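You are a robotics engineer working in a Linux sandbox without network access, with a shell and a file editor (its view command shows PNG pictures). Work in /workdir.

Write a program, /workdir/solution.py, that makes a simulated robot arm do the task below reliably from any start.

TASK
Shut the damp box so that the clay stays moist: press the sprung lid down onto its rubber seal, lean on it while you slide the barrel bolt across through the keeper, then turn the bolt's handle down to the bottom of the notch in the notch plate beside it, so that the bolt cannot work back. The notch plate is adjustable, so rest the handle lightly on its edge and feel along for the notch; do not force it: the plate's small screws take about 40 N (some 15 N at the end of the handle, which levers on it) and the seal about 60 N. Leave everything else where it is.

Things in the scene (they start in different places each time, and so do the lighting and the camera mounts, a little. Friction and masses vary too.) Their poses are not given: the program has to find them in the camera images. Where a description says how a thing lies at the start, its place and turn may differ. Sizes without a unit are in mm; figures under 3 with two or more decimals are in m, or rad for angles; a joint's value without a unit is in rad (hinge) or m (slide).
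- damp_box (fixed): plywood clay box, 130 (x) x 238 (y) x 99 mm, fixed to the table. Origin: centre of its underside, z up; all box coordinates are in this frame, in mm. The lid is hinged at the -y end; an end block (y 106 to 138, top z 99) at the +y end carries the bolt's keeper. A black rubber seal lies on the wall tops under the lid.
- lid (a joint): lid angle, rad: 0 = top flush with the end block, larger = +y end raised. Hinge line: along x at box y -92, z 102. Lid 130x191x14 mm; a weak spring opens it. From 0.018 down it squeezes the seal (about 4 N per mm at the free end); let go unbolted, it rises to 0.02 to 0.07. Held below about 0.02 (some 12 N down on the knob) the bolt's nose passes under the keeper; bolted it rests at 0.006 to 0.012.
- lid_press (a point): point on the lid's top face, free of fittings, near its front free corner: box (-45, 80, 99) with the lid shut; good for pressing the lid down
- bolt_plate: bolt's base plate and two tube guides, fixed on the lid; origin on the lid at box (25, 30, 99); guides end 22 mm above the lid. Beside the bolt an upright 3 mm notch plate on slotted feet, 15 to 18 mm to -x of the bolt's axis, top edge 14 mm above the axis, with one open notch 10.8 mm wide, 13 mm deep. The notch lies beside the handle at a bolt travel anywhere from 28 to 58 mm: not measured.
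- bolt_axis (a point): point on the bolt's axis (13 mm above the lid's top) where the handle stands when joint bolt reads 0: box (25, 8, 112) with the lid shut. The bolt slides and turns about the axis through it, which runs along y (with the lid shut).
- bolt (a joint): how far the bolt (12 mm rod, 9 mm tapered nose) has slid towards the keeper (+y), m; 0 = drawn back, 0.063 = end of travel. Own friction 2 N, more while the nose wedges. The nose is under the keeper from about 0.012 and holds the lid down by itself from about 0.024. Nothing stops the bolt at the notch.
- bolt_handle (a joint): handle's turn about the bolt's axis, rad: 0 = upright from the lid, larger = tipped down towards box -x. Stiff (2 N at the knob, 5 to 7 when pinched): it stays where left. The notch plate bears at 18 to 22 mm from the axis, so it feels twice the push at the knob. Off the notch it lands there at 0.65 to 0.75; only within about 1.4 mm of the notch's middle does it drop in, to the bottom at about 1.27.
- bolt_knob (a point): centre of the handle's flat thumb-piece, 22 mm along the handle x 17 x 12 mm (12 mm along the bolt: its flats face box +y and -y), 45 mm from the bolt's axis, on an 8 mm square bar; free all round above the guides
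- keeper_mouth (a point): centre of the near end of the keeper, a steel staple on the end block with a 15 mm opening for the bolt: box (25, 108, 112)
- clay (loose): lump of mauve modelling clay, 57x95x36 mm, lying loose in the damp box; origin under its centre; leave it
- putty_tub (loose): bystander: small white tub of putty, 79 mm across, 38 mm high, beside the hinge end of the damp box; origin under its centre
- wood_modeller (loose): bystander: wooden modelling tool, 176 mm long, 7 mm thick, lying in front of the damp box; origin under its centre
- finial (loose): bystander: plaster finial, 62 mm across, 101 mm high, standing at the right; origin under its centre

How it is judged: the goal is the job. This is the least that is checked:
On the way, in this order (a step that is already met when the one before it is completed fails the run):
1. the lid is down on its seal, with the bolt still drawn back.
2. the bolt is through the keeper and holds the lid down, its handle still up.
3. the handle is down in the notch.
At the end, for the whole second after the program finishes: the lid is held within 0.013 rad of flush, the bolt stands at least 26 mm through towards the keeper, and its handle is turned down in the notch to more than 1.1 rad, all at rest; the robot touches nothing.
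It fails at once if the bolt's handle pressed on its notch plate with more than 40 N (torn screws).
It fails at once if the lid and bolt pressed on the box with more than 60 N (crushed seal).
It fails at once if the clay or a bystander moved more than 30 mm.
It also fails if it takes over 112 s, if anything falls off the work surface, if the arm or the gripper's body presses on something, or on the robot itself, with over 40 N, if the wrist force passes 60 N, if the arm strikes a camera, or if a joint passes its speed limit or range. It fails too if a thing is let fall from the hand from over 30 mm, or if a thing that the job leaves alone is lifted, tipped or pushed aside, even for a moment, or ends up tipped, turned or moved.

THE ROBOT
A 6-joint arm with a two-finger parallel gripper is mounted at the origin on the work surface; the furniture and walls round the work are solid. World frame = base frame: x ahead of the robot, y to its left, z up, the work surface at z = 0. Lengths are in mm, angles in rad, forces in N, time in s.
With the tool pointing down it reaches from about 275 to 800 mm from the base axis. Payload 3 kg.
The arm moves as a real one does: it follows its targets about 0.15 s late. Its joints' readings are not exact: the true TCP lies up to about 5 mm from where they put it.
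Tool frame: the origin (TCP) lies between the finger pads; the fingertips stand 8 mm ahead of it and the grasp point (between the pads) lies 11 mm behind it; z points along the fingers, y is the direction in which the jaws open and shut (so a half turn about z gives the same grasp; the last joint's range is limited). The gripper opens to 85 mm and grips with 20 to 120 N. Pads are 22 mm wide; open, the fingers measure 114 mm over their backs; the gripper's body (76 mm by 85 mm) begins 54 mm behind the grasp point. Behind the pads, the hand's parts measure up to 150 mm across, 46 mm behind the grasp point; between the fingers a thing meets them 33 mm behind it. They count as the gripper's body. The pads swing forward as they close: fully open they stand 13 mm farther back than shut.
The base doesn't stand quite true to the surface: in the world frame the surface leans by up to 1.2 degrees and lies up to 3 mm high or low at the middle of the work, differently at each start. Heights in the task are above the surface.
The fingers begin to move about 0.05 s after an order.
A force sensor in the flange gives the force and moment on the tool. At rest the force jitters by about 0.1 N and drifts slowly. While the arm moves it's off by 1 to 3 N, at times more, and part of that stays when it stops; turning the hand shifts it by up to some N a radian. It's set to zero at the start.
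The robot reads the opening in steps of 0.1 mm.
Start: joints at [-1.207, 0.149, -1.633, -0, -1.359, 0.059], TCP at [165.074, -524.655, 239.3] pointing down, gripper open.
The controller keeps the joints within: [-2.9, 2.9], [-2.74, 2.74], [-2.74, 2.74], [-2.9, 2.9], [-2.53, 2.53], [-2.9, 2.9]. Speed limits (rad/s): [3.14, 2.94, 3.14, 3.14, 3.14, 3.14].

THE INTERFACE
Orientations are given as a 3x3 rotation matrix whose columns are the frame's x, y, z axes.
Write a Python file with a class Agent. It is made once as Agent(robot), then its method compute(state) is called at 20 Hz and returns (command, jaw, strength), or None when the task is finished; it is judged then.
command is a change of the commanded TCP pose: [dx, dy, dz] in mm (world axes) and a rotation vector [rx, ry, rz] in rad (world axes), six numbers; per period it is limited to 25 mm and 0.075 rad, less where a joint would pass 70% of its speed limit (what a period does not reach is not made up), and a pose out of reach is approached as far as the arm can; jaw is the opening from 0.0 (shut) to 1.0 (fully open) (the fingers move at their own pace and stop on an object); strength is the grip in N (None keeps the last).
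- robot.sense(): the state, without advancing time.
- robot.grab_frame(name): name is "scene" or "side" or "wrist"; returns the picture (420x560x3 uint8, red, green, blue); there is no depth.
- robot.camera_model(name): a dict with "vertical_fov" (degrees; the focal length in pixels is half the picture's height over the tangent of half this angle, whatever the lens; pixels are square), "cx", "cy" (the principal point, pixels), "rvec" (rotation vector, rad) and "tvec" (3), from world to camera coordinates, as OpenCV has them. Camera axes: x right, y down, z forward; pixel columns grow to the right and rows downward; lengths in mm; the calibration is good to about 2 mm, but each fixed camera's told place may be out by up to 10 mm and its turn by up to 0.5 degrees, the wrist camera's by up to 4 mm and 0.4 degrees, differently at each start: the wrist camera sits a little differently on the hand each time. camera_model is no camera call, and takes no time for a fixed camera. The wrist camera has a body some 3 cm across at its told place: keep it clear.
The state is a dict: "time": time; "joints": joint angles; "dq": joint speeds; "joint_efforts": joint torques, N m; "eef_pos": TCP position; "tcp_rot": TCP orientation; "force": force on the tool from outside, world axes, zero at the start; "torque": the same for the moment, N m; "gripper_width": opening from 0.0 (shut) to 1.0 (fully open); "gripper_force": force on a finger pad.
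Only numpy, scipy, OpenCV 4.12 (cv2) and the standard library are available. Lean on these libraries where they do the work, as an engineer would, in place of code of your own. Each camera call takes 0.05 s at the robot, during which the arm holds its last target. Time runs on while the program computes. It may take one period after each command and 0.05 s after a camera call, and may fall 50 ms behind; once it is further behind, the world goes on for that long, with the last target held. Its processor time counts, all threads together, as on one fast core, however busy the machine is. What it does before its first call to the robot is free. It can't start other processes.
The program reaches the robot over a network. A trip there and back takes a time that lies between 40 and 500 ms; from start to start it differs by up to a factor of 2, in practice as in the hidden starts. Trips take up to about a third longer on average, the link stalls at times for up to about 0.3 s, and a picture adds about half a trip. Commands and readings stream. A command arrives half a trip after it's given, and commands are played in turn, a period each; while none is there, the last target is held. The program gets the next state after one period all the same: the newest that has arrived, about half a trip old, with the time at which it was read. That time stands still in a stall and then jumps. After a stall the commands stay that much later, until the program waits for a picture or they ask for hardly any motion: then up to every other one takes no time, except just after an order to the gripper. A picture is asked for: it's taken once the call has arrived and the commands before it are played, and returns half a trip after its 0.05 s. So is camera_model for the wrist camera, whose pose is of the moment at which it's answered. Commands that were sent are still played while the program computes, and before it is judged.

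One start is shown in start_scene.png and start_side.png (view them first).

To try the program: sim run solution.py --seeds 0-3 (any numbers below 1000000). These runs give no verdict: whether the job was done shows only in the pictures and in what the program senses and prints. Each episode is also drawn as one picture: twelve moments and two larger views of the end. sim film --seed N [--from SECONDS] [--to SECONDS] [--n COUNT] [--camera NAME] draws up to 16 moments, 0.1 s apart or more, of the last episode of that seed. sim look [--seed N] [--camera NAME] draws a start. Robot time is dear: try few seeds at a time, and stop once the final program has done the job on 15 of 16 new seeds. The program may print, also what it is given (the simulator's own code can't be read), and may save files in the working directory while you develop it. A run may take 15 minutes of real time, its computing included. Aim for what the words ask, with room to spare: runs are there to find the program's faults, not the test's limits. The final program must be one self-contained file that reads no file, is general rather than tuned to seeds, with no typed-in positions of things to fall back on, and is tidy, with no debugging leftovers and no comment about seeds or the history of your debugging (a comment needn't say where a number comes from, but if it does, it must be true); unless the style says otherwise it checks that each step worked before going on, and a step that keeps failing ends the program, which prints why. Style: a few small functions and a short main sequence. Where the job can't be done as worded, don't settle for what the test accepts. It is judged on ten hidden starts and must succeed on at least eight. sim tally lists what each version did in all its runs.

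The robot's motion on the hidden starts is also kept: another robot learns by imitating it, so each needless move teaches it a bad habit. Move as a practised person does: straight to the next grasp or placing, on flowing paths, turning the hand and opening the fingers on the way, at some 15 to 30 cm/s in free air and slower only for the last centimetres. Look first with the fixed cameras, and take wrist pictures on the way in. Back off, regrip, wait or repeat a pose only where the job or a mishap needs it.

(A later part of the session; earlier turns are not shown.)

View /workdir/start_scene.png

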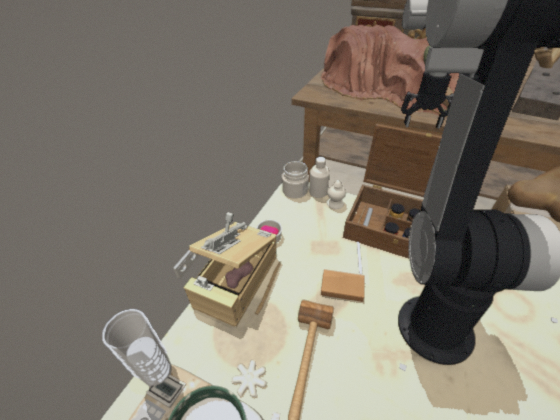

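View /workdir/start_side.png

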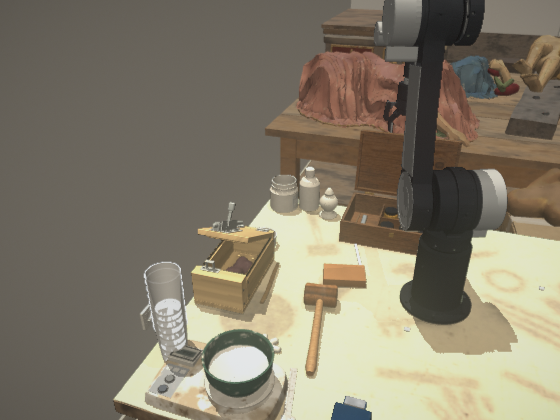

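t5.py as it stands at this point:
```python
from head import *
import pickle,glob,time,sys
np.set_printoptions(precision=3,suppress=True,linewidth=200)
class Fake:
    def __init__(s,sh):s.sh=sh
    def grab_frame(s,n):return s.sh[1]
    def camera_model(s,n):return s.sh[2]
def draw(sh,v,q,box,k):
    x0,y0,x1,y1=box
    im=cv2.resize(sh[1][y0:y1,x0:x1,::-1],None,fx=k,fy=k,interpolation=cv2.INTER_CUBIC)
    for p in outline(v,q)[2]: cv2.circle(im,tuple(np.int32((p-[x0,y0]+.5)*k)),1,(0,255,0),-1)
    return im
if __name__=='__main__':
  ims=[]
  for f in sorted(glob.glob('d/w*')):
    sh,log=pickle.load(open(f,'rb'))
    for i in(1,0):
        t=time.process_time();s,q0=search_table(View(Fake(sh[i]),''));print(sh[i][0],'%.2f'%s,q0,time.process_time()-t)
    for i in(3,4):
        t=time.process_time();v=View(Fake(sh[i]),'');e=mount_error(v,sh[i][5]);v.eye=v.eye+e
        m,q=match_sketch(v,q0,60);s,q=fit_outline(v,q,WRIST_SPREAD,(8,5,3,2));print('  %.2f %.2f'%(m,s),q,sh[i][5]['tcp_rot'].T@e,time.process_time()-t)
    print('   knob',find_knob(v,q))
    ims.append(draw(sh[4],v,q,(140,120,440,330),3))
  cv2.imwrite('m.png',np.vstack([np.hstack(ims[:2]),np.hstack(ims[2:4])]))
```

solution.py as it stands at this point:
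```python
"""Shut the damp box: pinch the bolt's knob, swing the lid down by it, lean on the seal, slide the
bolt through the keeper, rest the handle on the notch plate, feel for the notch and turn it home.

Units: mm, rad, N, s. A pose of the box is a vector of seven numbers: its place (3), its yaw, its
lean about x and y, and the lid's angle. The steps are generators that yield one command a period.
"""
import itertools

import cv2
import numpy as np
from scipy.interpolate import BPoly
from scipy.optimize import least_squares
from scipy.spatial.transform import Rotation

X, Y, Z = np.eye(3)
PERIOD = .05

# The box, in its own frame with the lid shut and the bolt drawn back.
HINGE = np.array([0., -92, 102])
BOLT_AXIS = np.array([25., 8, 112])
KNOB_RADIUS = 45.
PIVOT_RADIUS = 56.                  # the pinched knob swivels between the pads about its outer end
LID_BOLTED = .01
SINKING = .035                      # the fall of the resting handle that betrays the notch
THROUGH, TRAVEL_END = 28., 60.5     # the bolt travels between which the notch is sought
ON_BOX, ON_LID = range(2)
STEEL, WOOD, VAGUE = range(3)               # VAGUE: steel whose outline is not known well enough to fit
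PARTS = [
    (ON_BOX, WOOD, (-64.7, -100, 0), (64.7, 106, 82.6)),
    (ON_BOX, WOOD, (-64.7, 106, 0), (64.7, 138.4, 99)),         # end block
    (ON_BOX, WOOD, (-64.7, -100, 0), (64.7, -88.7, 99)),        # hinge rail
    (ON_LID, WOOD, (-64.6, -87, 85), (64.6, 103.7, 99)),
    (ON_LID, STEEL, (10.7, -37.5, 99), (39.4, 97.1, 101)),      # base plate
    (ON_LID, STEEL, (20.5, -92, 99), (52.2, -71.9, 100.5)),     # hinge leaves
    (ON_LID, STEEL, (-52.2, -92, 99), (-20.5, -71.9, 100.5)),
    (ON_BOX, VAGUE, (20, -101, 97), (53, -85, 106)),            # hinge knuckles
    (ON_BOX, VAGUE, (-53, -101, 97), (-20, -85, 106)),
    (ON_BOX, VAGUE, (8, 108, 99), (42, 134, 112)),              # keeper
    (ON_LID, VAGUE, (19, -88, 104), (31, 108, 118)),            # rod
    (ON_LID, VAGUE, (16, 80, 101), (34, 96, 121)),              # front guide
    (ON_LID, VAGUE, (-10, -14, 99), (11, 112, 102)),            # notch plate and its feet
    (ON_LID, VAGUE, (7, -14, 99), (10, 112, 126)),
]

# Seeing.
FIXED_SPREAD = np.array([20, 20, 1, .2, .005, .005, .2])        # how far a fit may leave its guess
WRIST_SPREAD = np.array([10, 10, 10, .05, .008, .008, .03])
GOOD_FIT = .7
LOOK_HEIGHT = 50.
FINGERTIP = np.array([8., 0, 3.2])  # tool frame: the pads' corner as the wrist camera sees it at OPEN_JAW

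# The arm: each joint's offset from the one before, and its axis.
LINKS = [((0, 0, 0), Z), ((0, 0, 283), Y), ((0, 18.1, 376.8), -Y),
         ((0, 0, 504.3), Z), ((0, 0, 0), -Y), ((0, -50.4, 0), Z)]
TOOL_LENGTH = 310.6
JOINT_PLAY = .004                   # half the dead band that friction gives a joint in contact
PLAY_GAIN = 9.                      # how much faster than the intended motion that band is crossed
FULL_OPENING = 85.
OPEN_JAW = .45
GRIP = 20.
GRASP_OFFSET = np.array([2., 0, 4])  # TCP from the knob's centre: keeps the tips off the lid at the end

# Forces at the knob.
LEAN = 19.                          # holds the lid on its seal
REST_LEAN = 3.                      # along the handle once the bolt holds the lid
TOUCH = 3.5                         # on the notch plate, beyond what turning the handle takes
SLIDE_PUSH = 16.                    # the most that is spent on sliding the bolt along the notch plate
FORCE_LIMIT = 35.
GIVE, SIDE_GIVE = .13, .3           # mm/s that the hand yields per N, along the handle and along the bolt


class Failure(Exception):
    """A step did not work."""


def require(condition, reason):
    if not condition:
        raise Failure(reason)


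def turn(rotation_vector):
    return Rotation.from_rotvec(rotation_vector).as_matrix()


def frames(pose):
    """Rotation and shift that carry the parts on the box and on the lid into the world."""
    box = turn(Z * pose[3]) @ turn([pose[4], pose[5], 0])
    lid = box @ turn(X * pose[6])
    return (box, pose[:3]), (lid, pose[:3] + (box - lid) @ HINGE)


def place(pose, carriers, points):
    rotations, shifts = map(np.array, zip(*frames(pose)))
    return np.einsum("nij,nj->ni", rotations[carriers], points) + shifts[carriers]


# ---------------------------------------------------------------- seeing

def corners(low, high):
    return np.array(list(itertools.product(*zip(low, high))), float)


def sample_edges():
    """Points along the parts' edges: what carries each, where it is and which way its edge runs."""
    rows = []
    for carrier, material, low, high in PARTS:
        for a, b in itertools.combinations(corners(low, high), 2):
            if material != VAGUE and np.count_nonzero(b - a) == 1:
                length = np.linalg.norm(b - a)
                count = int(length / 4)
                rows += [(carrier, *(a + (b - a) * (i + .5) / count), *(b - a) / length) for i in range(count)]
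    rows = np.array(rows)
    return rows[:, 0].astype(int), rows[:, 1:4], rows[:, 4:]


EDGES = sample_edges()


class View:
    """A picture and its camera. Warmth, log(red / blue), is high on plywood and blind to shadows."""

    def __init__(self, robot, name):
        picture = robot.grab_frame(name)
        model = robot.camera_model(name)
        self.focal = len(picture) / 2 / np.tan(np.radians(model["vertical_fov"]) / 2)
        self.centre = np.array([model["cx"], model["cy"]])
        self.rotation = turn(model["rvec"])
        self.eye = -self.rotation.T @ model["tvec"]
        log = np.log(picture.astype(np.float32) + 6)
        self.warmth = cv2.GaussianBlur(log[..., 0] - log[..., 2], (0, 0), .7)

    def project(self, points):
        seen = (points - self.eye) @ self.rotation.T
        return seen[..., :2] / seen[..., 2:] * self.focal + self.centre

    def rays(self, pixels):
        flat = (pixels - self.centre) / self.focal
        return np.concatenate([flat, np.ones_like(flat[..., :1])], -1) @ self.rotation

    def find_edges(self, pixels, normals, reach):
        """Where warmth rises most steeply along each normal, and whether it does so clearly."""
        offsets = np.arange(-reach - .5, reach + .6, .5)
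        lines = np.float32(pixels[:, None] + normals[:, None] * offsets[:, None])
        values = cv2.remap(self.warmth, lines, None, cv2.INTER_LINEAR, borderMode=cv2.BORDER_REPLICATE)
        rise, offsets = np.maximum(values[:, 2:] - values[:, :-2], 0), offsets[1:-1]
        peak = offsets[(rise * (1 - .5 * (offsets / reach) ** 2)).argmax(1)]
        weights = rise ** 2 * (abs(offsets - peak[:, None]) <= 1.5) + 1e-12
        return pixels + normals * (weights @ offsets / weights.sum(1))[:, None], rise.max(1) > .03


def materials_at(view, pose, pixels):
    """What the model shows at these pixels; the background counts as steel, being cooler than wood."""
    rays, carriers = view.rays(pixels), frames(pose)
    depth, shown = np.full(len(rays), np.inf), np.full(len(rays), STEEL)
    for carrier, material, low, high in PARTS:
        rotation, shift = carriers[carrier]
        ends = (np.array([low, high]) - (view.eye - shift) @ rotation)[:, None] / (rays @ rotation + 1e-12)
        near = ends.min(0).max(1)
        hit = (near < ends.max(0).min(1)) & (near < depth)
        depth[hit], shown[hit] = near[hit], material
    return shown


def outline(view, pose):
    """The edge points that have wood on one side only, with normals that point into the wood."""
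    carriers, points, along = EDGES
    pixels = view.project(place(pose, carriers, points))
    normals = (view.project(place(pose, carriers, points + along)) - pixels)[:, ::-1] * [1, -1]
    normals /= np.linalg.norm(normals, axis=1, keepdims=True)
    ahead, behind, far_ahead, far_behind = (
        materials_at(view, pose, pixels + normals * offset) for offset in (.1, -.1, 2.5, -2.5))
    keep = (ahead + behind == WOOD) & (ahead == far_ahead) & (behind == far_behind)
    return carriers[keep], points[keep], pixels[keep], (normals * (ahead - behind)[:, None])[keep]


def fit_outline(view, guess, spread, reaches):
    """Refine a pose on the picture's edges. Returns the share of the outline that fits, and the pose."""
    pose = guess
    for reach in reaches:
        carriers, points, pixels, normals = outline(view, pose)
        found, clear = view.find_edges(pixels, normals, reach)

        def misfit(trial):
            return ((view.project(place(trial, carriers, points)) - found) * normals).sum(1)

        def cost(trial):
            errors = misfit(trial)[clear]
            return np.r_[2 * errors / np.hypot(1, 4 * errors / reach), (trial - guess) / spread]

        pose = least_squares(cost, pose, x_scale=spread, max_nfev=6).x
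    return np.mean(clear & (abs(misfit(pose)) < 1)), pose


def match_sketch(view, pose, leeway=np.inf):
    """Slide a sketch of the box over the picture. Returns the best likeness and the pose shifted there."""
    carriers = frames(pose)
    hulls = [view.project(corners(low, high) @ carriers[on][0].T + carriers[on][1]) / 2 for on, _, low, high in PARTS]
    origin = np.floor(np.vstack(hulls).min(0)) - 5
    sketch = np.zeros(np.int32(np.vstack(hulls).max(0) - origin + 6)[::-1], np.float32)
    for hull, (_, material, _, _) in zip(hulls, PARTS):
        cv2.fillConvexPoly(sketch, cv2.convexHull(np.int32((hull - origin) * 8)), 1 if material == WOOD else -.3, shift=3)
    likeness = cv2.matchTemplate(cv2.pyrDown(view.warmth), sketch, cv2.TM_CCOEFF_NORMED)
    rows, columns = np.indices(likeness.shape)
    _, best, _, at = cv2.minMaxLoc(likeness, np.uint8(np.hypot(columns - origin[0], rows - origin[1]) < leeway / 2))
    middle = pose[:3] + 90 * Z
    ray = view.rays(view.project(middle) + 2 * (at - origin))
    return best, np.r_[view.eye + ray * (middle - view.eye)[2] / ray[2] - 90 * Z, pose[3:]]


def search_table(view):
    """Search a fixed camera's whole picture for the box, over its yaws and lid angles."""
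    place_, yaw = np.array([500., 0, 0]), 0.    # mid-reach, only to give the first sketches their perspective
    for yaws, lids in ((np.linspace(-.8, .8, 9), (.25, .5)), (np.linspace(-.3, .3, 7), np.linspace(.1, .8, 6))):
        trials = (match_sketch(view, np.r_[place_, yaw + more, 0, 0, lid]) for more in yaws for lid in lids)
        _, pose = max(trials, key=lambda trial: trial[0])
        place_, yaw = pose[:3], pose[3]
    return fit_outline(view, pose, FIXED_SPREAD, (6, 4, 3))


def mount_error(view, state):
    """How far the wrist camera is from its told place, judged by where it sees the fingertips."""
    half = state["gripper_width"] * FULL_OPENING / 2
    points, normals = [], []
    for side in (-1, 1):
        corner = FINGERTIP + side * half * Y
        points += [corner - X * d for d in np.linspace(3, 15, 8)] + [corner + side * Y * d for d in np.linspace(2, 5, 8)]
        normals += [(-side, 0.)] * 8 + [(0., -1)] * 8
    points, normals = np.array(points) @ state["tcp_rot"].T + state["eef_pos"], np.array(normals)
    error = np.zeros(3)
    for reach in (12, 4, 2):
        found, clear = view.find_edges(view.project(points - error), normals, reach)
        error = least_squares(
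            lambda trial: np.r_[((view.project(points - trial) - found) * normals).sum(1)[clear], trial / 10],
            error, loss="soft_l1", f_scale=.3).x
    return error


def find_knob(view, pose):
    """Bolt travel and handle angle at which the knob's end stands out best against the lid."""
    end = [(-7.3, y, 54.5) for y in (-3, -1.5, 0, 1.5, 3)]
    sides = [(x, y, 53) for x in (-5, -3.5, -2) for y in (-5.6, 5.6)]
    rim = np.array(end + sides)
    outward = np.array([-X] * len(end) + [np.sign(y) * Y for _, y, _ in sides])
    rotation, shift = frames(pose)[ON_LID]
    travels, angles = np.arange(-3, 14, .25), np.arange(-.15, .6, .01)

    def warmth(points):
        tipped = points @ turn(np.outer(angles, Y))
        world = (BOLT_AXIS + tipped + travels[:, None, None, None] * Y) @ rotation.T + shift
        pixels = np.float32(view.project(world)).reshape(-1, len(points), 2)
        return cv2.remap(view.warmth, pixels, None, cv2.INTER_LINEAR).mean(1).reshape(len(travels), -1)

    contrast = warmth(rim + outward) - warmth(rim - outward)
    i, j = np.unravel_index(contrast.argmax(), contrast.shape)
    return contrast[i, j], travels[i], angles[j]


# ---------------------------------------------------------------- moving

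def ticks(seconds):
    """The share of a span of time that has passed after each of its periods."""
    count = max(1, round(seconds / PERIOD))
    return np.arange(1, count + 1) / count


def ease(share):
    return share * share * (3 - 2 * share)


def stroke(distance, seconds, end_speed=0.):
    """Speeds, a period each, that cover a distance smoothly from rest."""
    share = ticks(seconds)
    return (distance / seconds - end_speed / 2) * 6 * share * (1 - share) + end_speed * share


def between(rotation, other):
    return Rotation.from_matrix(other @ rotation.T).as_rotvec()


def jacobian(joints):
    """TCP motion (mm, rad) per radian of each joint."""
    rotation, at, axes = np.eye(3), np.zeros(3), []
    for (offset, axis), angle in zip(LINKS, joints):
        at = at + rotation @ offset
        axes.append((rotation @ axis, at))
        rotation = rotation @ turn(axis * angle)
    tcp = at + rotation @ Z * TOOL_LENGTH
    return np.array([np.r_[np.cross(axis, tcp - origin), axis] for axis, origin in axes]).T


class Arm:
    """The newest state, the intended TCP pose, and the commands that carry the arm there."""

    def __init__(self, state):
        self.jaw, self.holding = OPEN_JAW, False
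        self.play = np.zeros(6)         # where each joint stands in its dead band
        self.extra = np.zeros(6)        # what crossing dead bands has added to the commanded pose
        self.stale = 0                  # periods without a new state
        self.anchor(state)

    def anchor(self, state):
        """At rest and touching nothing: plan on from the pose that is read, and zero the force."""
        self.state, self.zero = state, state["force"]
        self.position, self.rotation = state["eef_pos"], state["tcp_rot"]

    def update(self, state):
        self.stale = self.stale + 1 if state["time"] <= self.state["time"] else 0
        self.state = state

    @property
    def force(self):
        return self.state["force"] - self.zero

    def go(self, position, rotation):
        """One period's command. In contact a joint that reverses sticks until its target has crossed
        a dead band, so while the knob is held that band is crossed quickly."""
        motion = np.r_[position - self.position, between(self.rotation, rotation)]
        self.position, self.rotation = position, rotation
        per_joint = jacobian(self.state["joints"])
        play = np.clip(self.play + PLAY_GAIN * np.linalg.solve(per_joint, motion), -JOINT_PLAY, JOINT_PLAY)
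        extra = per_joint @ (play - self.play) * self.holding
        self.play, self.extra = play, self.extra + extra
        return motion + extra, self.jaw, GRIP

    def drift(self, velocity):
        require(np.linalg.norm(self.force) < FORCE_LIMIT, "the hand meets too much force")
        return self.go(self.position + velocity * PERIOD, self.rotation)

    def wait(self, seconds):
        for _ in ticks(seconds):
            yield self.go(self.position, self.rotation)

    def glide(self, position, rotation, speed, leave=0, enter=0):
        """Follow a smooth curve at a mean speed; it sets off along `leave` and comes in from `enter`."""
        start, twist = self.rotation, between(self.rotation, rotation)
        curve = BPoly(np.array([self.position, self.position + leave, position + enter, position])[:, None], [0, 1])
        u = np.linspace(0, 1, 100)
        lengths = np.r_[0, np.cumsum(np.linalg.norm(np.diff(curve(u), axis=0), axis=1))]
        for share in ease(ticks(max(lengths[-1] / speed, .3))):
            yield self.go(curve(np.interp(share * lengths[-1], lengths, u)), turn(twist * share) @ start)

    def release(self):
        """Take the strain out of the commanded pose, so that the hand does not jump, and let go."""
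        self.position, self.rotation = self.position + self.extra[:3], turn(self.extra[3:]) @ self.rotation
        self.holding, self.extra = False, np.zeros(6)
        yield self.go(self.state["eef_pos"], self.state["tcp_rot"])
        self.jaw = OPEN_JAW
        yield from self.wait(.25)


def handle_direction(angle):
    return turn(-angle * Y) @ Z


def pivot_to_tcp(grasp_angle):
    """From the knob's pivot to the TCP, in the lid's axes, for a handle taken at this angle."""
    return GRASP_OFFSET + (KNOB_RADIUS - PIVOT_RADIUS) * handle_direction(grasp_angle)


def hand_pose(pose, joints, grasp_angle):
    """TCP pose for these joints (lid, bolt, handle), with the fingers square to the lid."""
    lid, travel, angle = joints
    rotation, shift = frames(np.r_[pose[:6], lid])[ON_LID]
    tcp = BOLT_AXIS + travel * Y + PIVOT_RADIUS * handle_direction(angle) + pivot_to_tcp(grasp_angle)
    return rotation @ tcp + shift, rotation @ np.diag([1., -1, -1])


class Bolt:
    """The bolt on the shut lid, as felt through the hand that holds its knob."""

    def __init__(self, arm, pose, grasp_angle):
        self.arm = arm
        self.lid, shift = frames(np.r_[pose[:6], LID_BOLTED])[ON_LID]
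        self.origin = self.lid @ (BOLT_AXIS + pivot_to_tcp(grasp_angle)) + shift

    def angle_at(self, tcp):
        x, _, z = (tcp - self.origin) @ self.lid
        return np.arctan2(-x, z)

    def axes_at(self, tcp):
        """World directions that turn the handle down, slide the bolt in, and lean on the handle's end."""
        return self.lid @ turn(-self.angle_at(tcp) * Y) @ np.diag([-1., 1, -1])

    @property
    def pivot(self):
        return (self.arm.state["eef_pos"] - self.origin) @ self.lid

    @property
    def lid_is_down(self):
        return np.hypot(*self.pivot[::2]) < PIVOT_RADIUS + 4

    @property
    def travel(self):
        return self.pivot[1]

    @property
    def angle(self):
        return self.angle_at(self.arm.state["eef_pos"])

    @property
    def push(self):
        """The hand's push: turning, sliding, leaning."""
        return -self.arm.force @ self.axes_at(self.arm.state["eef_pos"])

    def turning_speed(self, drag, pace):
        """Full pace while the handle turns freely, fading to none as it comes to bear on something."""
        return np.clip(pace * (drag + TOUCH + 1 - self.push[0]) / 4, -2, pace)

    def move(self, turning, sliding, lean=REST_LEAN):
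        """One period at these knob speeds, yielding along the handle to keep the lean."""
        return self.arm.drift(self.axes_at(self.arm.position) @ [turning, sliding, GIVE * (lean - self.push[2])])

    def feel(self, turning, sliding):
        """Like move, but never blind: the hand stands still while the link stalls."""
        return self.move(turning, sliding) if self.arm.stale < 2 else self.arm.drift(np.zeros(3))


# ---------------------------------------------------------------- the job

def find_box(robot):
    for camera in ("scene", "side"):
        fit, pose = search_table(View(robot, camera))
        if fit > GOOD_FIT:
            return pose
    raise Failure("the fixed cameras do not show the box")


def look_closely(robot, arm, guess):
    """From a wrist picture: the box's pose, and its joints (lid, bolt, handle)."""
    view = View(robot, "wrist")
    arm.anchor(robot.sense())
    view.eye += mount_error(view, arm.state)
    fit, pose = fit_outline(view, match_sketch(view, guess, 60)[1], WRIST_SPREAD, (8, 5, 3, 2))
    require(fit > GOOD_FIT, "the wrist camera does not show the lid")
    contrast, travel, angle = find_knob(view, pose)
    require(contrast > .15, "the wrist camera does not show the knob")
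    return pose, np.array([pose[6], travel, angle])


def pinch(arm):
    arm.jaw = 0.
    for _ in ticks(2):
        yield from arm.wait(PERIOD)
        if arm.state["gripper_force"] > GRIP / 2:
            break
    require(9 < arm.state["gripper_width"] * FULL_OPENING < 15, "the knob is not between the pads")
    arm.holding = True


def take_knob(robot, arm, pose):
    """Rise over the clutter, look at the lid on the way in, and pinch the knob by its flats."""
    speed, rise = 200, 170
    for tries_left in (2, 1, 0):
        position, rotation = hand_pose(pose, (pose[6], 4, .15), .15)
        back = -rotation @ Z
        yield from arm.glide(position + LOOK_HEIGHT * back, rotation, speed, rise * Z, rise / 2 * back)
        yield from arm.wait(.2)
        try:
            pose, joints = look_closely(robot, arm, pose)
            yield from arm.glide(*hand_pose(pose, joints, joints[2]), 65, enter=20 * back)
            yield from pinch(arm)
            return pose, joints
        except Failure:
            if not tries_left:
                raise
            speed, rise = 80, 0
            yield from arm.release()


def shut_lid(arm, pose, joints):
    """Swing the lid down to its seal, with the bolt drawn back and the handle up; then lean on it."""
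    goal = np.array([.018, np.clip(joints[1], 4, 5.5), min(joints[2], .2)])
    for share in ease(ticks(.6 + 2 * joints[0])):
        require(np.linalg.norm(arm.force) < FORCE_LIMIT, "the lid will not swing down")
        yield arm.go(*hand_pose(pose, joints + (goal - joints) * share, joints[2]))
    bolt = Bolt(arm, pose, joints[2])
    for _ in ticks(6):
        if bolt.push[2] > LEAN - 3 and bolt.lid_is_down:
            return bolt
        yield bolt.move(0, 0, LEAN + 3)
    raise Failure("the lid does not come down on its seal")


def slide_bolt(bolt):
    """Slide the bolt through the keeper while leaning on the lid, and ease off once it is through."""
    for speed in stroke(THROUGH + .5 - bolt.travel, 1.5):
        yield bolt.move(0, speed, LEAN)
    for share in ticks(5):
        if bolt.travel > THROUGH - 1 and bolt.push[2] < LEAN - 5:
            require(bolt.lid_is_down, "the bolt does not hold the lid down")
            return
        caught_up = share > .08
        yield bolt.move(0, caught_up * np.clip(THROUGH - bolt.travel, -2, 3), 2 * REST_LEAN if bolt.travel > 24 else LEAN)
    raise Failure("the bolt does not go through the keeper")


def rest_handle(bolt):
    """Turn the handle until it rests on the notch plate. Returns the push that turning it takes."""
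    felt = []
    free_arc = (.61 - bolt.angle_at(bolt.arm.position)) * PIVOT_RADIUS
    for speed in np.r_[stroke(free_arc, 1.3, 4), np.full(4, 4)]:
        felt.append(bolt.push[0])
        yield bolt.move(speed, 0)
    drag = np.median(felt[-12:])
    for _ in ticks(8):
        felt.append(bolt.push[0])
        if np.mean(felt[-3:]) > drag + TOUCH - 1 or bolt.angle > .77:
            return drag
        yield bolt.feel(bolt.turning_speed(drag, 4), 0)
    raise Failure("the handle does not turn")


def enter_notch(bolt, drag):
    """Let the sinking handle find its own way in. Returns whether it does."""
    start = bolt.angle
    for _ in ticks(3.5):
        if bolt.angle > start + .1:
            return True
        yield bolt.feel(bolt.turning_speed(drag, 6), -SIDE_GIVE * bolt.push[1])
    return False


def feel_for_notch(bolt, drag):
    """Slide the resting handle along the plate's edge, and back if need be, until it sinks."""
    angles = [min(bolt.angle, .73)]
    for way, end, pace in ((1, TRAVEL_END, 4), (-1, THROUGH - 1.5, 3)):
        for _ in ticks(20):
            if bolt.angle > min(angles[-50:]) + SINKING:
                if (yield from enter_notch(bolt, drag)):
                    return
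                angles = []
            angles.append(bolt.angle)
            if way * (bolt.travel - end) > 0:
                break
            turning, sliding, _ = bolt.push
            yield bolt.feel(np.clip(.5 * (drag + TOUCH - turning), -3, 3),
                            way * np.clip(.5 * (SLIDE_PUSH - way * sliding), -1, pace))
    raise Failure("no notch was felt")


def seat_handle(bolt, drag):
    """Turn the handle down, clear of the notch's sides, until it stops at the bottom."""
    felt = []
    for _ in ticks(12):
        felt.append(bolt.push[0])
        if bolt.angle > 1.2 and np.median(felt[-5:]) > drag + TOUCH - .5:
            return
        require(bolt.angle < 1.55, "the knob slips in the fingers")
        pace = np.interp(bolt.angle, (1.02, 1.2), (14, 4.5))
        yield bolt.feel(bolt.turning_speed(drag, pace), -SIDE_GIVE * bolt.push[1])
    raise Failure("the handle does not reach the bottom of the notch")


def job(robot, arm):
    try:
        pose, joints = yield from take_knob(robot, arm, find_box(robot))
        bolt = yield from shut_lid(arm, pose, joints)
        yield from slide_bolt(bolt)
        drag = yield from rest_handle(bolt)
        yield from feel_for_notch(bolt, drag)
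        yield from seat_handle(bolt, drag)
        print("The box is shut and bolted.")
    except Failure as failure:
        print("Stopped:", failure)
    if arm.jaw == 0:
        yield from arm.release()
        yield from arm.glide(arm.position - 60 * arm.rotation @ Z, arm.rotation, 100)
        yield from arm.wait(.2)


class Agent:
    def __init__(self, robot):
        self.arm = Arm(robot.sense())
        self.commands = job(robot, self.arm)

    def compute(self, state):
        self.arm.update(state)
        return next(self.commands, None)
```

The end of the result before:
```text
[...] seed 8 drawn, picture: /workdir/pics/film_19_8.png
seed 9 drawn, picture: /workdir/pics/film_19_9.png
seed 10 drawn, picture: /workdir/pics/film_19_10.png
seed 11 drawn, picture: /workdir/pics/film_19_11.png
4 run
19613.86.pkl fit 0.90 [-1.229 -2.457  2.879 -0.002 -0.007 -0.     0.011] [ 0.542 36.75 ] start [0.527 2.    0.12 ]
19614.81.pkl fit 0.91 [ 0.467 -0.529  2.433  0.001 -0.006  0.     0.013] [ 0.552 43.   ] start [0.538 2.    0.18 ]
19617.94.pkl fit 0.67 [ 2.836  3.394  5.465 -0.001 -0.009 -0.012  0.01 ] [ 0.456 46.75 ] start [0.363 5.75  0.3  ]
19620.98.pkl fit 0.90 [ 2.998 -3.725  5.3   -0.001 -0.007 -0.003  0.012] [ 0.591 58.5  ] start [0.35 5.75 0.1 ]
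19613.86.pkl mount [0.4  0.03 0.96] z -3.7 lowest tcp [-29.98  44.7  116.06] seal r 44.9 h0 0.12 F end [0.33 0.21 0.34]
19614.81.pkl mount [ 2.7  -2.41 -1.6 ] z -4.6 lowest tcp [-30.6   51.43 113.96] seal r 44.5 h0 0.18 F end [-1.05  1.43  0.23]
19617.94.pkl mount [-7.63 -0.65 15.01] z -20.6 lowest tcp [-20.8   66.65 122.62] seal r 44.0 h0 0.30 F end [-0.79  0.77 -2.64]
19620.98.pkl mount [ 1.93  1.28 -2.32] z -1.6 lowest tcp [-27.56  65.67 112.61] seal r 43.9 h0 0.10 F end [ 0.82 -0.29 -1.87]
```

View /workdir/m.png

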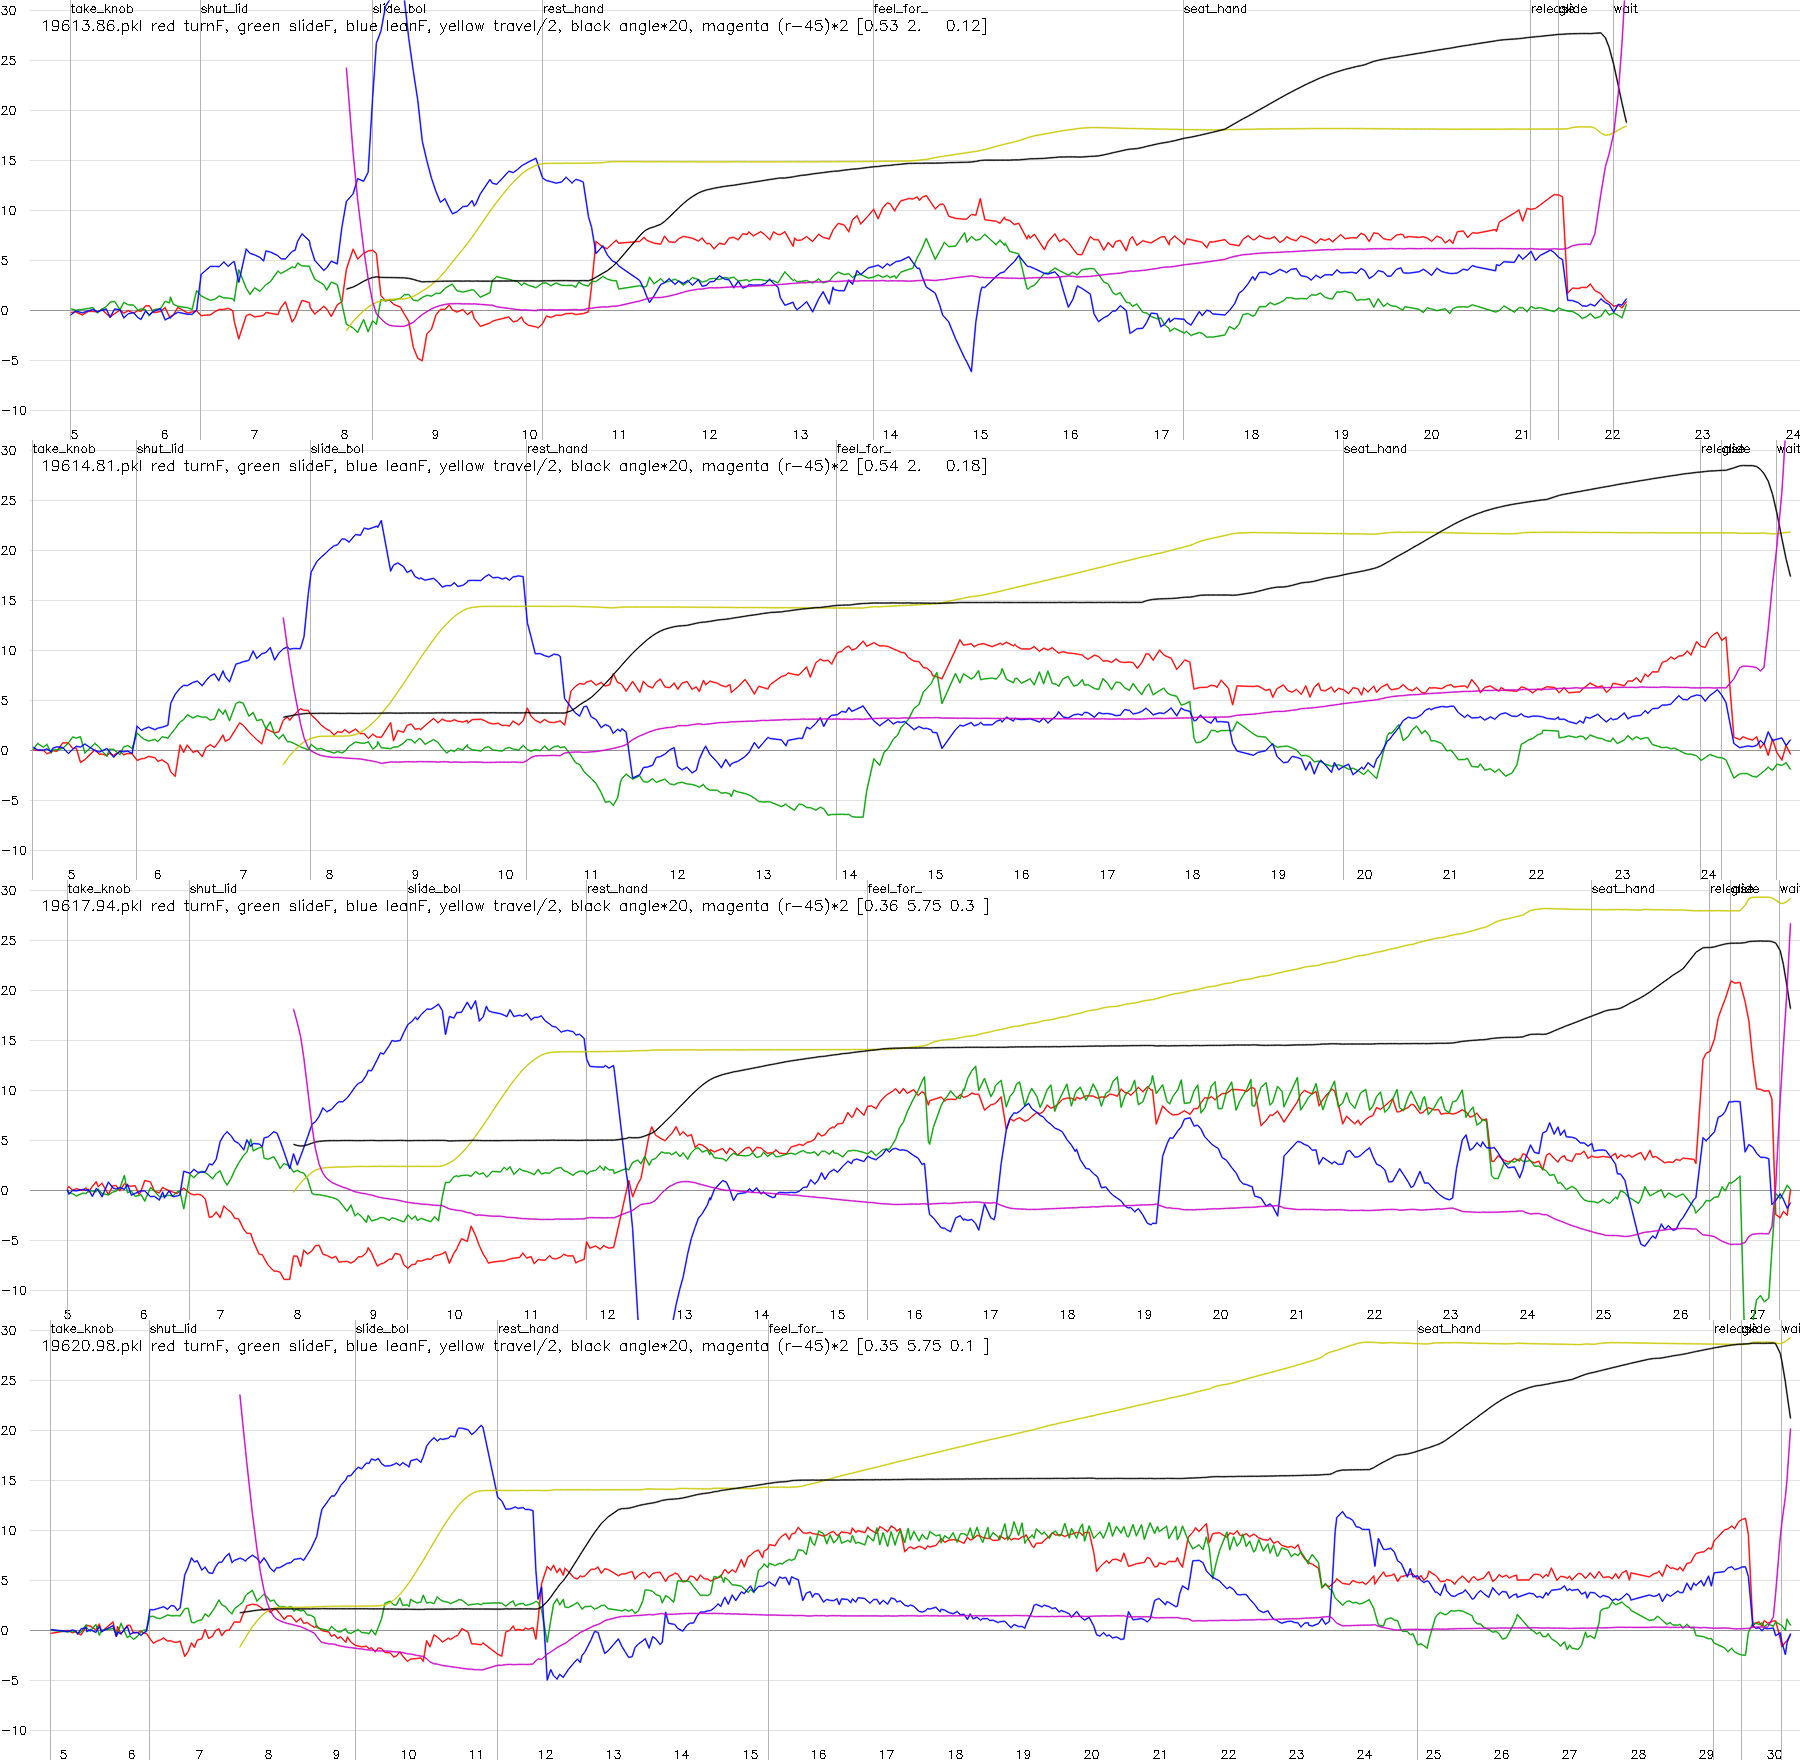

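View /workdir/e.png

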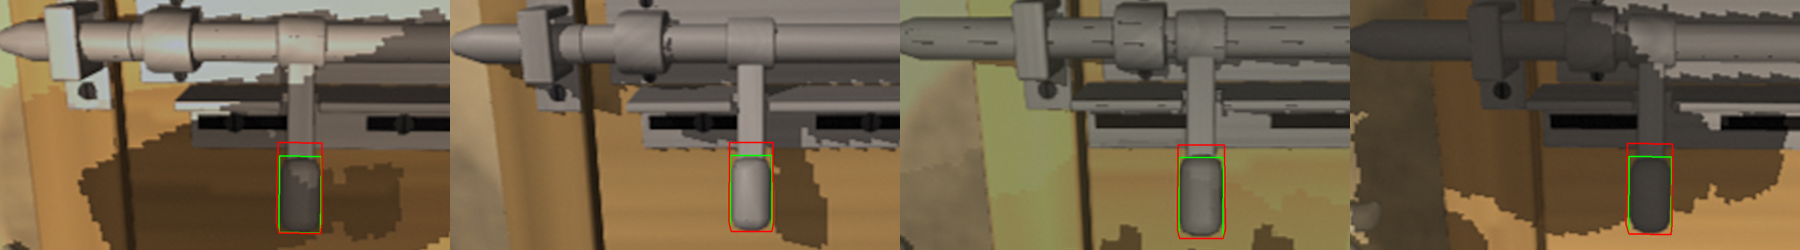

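```bash
cd /workdir; cat > t8.py <<'E'
from solution import *
import pickle,glob
from t5 import Fake
ims=[]
for f in sorted(glob.glob('d/r_*'))[-6:]:
    sh,log,keep=pickle.load(open(f,'rb'));w=[s for s in sh if s[0]=='wrist'][0];v=View(Fake(w),'')
    b=lambda im:cv2.resize(im[225:315,205:355],None,fx=4,fy=4,interpolation=cv2.INTER_NEAREST)
    g=lambda a:cv2.cvtColor(np.uint8(np.clip(a,0,255)),cv2.COLOR_GRAY2BGR)
    ims.append(np.hstack([b(w[1][...,::-1]),b(g(v.warmth*200+40)),b(g(np.log(w[1][...,0]+6.)*70-130))])[::,:][20:300])
cv2.imwrite('m.png',np.vstack(ims))
E
python3 t8.py
```

View /workdir/m.png

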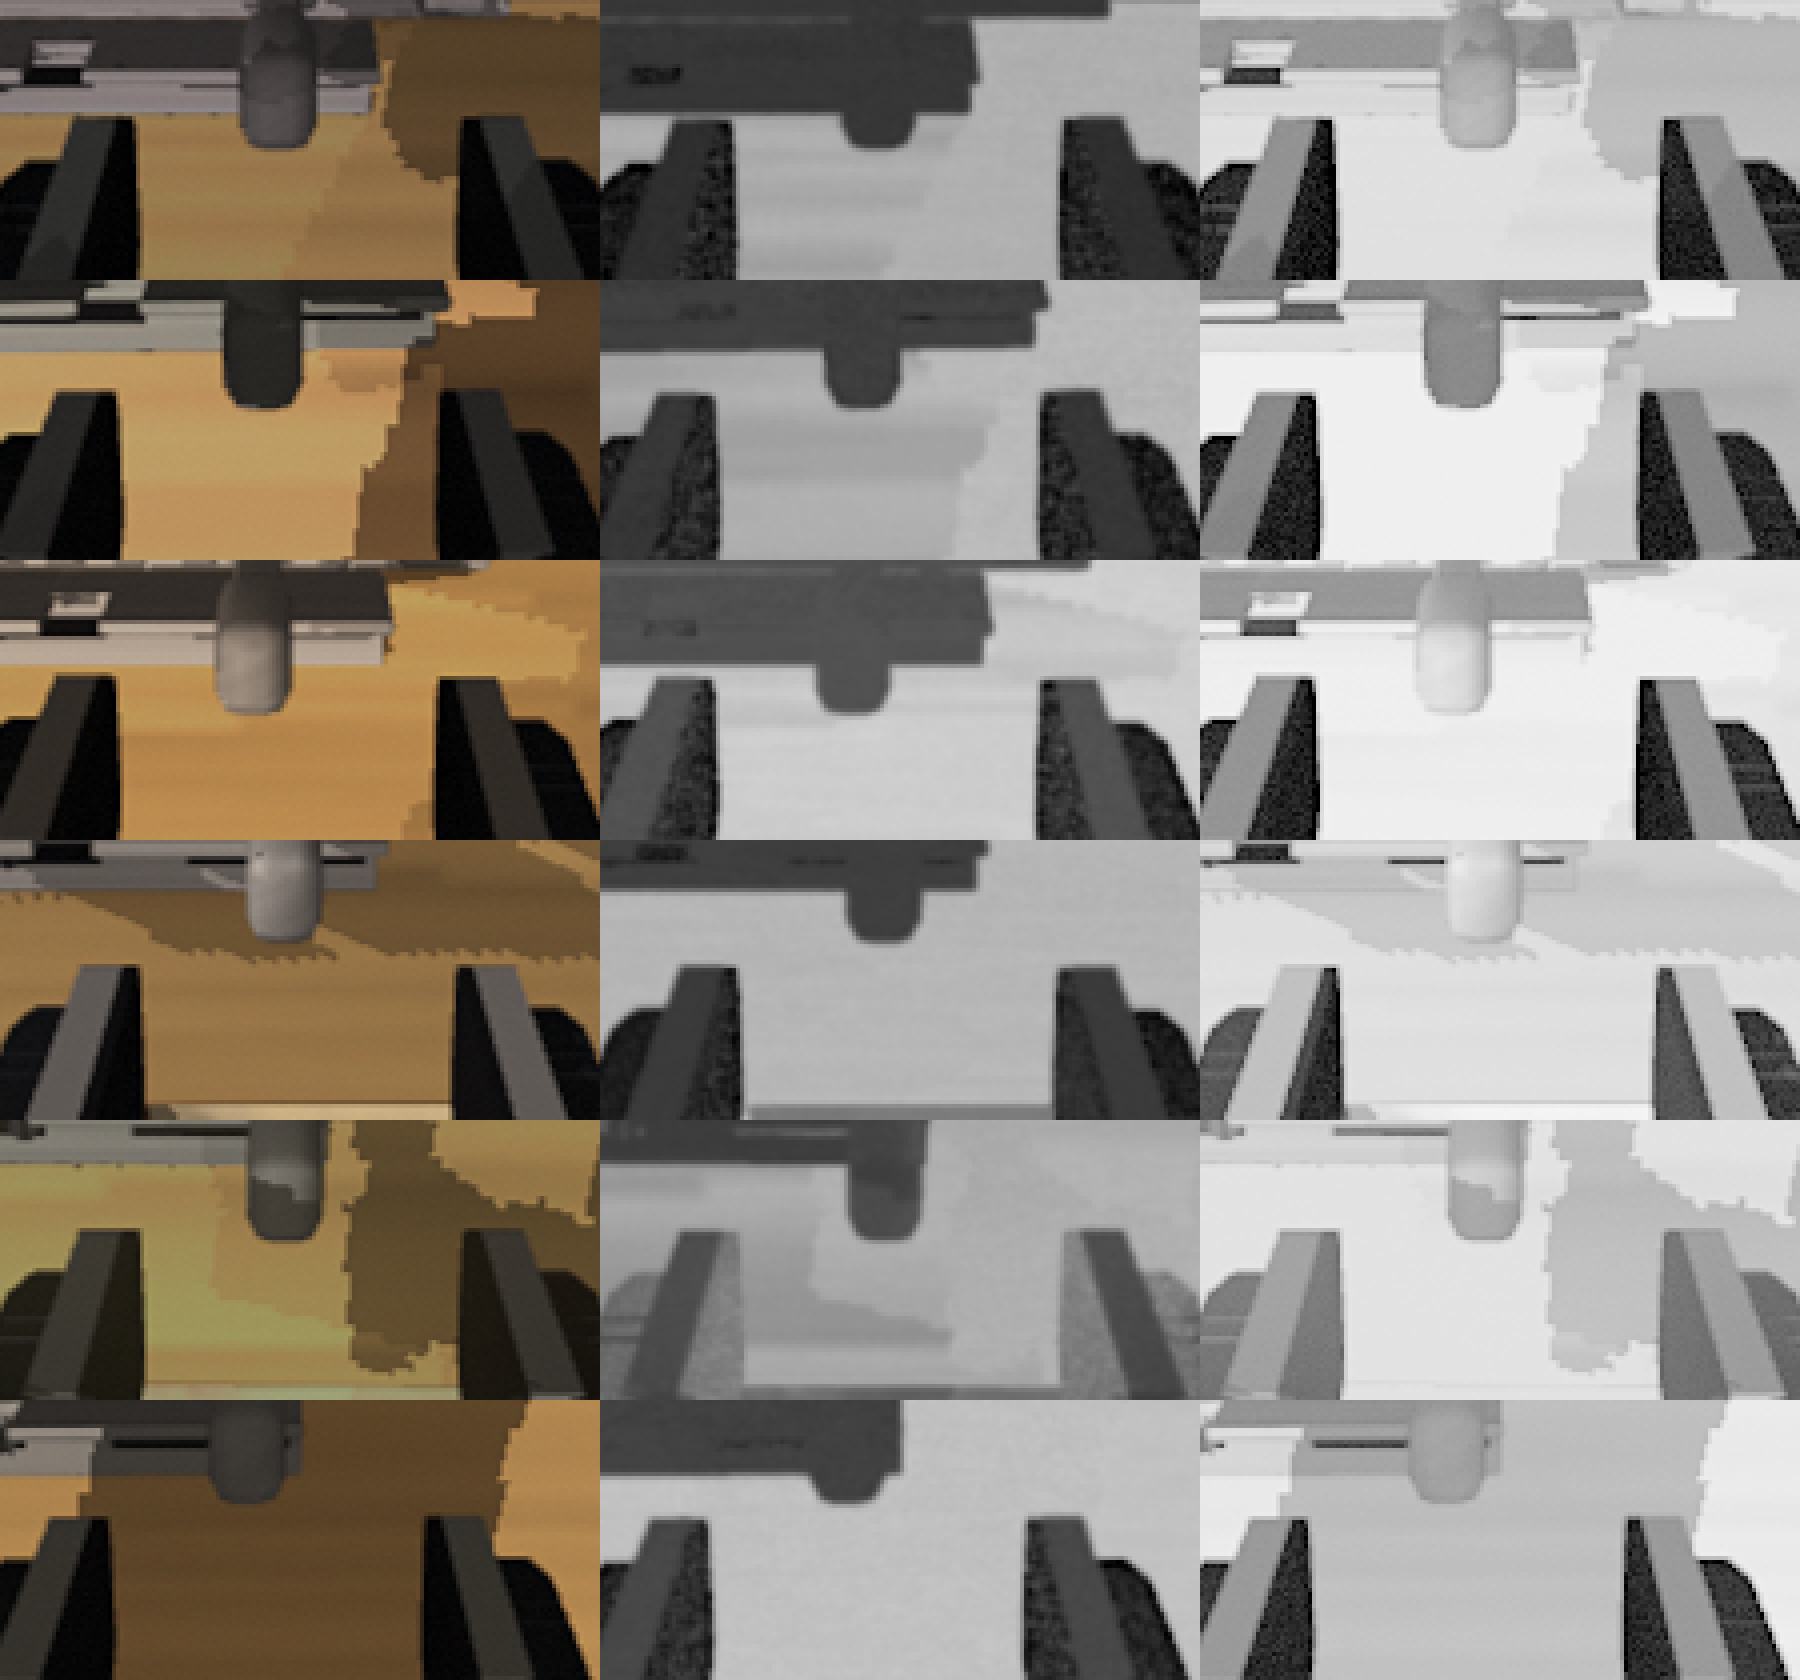

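```bash
cd /workdir; python3 - <<'E'
s=open('solution.py').read()
a=s.index("    def find_edges");b=s.index("def materials_at")
s=s[:a].rstrip()+'''


def find_edges(image, pixels, normals, reach):
    """Where the image rises most steeply along each normal, and whether it does so clearly."""
    offsets = np.arange(-reach - .5, reach + .6, .5)
    lines = np.float32(pixels[:, None] + normals[:, None] * offsets[:, None])
    values = cv2.remap(image, lines, None, cv2.INTER_LINEAR, borderMode=cv2.BORDER_REPLICATE)
    rise, offsets = np.maximum(values[:, 2:] - values[:, :-2], 0), offsets[1:-1]
    peak = offsets[(rise * (1 - .5 * (offsets / reach) ** 2)).argmax(1)]
    weights = rise ** 2 * (abs(offsets - peak[:, None]) <= 1.5) + 1e-12
    return pixels + normals * (weights @ offsets / weights.sum(1))[:, None], rise.max(1) > .03


'''+s[b:]
s=s.replace("view.find_edges(pixels, normals, reach)","find_edges(view.warmth, pixels, normals, reach)")
s=s.replace("        self.warmth = cv2","        self.brightness = cv2.GaussianBlur(np.log(picture[..., 0] + np.float32(25)), (0, 0), .7)\n        self.warmth = cv2")
a=s.index("def mount_error");b=s.index("def find_knob")
s=s[:a]+'''def mount_error(view, state):
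    """How far the wrist camera is from its told place, judged by where it sees the black pads."""
    half = state["gripper_width"] * FULL_OPENING / 2
    points, normals = [], []
    for side in (-1, 1):
        corner = FINGERTIP + side * half * Y
        points += [corner - X * d for d in np.linspace(4, 14, 6)]
        points += [corner + side * Y * d for d in np.linspace(1, 2.5, 4)]
        normals += [(-side, 0.)] * 6 + [(0., -1)] * 4
    points, normals = np.array(points) @ state["tcp_rot"].T + state["eef_pos"], np.array(normals)
    error = np.zeros(3)
    for reach in (12, 12, 4, 2):
        found, clear = find_edges(view.brightness, view.project(points - error), normals, reach)
        error = least_squares(
            lambda trial: np.r_[((view.project(points - trial) - found) * normals).sum(1)[clear], trial / 10],
            error, loss="soft_l1", f_scale=.3).x
    return error if np.linalg.norm(error) < MOUNT_DOUBT else np.zeros(3)


'''+s[b:]
s=s.replace("LOOK_HEIGHT = 50.","LOOK_HEIGHT = 50.\nMOUNT_DOUBT = 7.                    # a larger error of the wrist camera's place is a misreading")
s=s.replace("FORCE_LIMIT = 35.","FORCE_LIMIT = 45.")
s=s.replace("        yield bolt.move(0, 0, LEAN + 3)\n","        yield bolt.move(0, 0, LEAN + 3) if bolt.lid_is_down else arm.drift(np.zeros(3))\n")
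open('solution.py','w').write(s)
E
cat > t9.py <<'E'
from solution import *
import pickle,glob
from t5 import Fake
np.set_printoptions(precision=2,suppress=True,linewidth=200,floatmode='fixed',sign=' ')
E=[]
for f in sorted(glob.glob('d/r_*')):
    sh,log,keep=pickle.load(open(f,'rb'));w=[s for s in sh if s[0]=='wrist'][0];v=View(Fake(w),'');e=mount_error(v,w[5]);v.eye+=e
    w2=sh[-1];e2=w2[5]['tcp_rot'].T@mount_error(View(Fake(w2),''),w2[5])
    f0,q0=search_table(View(Fake(sh[0]),''));m,q=match_sketch(v,q0,60);fit,q=fit_outline(v,q,WRIST_SPREAD,(8,5,3,2));E.append(np.r_[w[5]['tcp_rot'].T@e,q[2]])
    print(f[-12:-4],'mount',E[-1][:3],e2,'fixed %.2f match %.2f wrist %.2f'%(f0,m,fit),'q',q[[0,1,2,3,6]],'dq',(q-q0)[[0,1,2,3,6]],np.array(find_knob(v,q)))
print(np.mean(E,0),np.std(E,0))
E
OMP_NUM_THREADS=1 python3 t9.py
```

```text
18959.70 mount [ 2.08 -2.41  0.16] [ 2.17 -2.42 -0.06] fixed 0.93 match 0.64 wrist 0.94 q [438.56 -16.94   1.76  -0.35   0.31] dq [ 4.42 13.21  3.89  0.02 -0.00] [ 0.54  1.75  0.21]
19342.06 mount [-0.12 -1.26  0.12] [-0.25 -1.39  0.36] fixed 0.95 match 0.58 wrist 0.92 q [469.63  62.14  -3.62   0.10   0.30] dq [-9.65  4.71  0.68 -0.00  0.01] [ 0.52  6.75  0.10]
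19345.01 mount [ 1.65  1.47 -0.70] [ 1.69  1.50 -0.81] fixed 0.84 match 0.64 wrist 0.95 q [476.17  -3.09  -1.85  -0.12   0.49] dq [-7.44  3.23  1.38 -0.01  0.01] [ 0.52  2.75  0.15]
19349.92 mount [ 2.87 -1.82 -1.45] [ 2.83 -1.84 -1.46] fixed 0.87 match 0.62 wrist 0.94 q [478.52 -28.30  -2.18   0.17   0.39] dq [ 1.12 -5.42  1.48 -0.01  0.02] [ 0.52  4.00  0.28]
19468.29 mount [-2.93 -2.23 -2.76] [-2.94 -2.17 -2.67] fixed 0.86 match 0.49 wrist 0.89 q [462.13  42.45  -2.40   0.03   0.44] dq [-13.64   9.45  -0.77  -0.01  -0.00] [ 0.54  2.75  0.27]
19468.83 mount [-0.57 -1.24 -4.53] [-0.55 -1.26 -4.61] fixed 0.96 match 0.68 wrist 0.91 q [ 468.45   39.98    0.49    0.23    0.47] dq [-2.75  6.89  0.51 -0.00 -0.01] [ 0.39  6.75  0.21]
19470.71 mount [ 0.00 -2.41  1.71] [ 0.04 -2.40  1.62] fixed 0.97 match 0.56 wrist 0.89 q [487.68  17.84  -2.52   0.14   0.46] dq [-17.07   6.60  -1.58   0.00  -0.00] [ 0.46  1.75  0.07]
19471.48 mount [ 0.09 -0.14 -0.07] [ 0.12 -0.20 -0.11] fixed 0.93 match 0.65 wrist 0.93 q [ 483.04  101.35    1.42    0.10    0.35] dq [-1.48  4.57  5.40  0.01 -0.00] [ 0.52  2.00  0.18]
19613.86 mount [ 0.84  0.07 -0.08] [ 0.86  0.08 -0.26] fixed 0.89 match 0.57 wrist 0.92 q [449.41  72.19  -2.88  -0.12   0.53] dq [-12.93   9.81  -0.23  -0.00   0.01] [ 0.52  2.00  0.12]
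19614.81 mount [ 3.21 -2.42 -2.36] [ 3.14 -2.41 -2.23] fixed 0.85 match 0.65 wrist 0.95 q [493.68 -68.97  -3.88  -0.05   0.54] dq [ 1.68  6.07 -2.47 -0.01  0.02] [ 0.51  2.00  0.18]
19617.94 mount [ 0.13 -2.83 -0.70] [ 0.12 -2.83 -0.76] fixed 0.91 match 0.77 wrist 0.94 q [488.89  68.61  -5.24   0.11   0.36] dq [-0.32  1.11 -1.27 -0.01  0.00] [ 0.42  5.75  0.30]
19620.98 mount [ 2.36  1.30 -3.07] [ 2.26  1.28 -2.77] fixed 0.96 match 0.59 wrist 0.90 q [465.13  66.27  -0.87   0.19   0.35] dq [-7.12  3.44  0.29  0.01 -0.01] [ 0.44  5.75  0.10]
[ 0.80 -1.16 -1.14 -1.81] [ 1.66  1.43  1.67  2.06]
```

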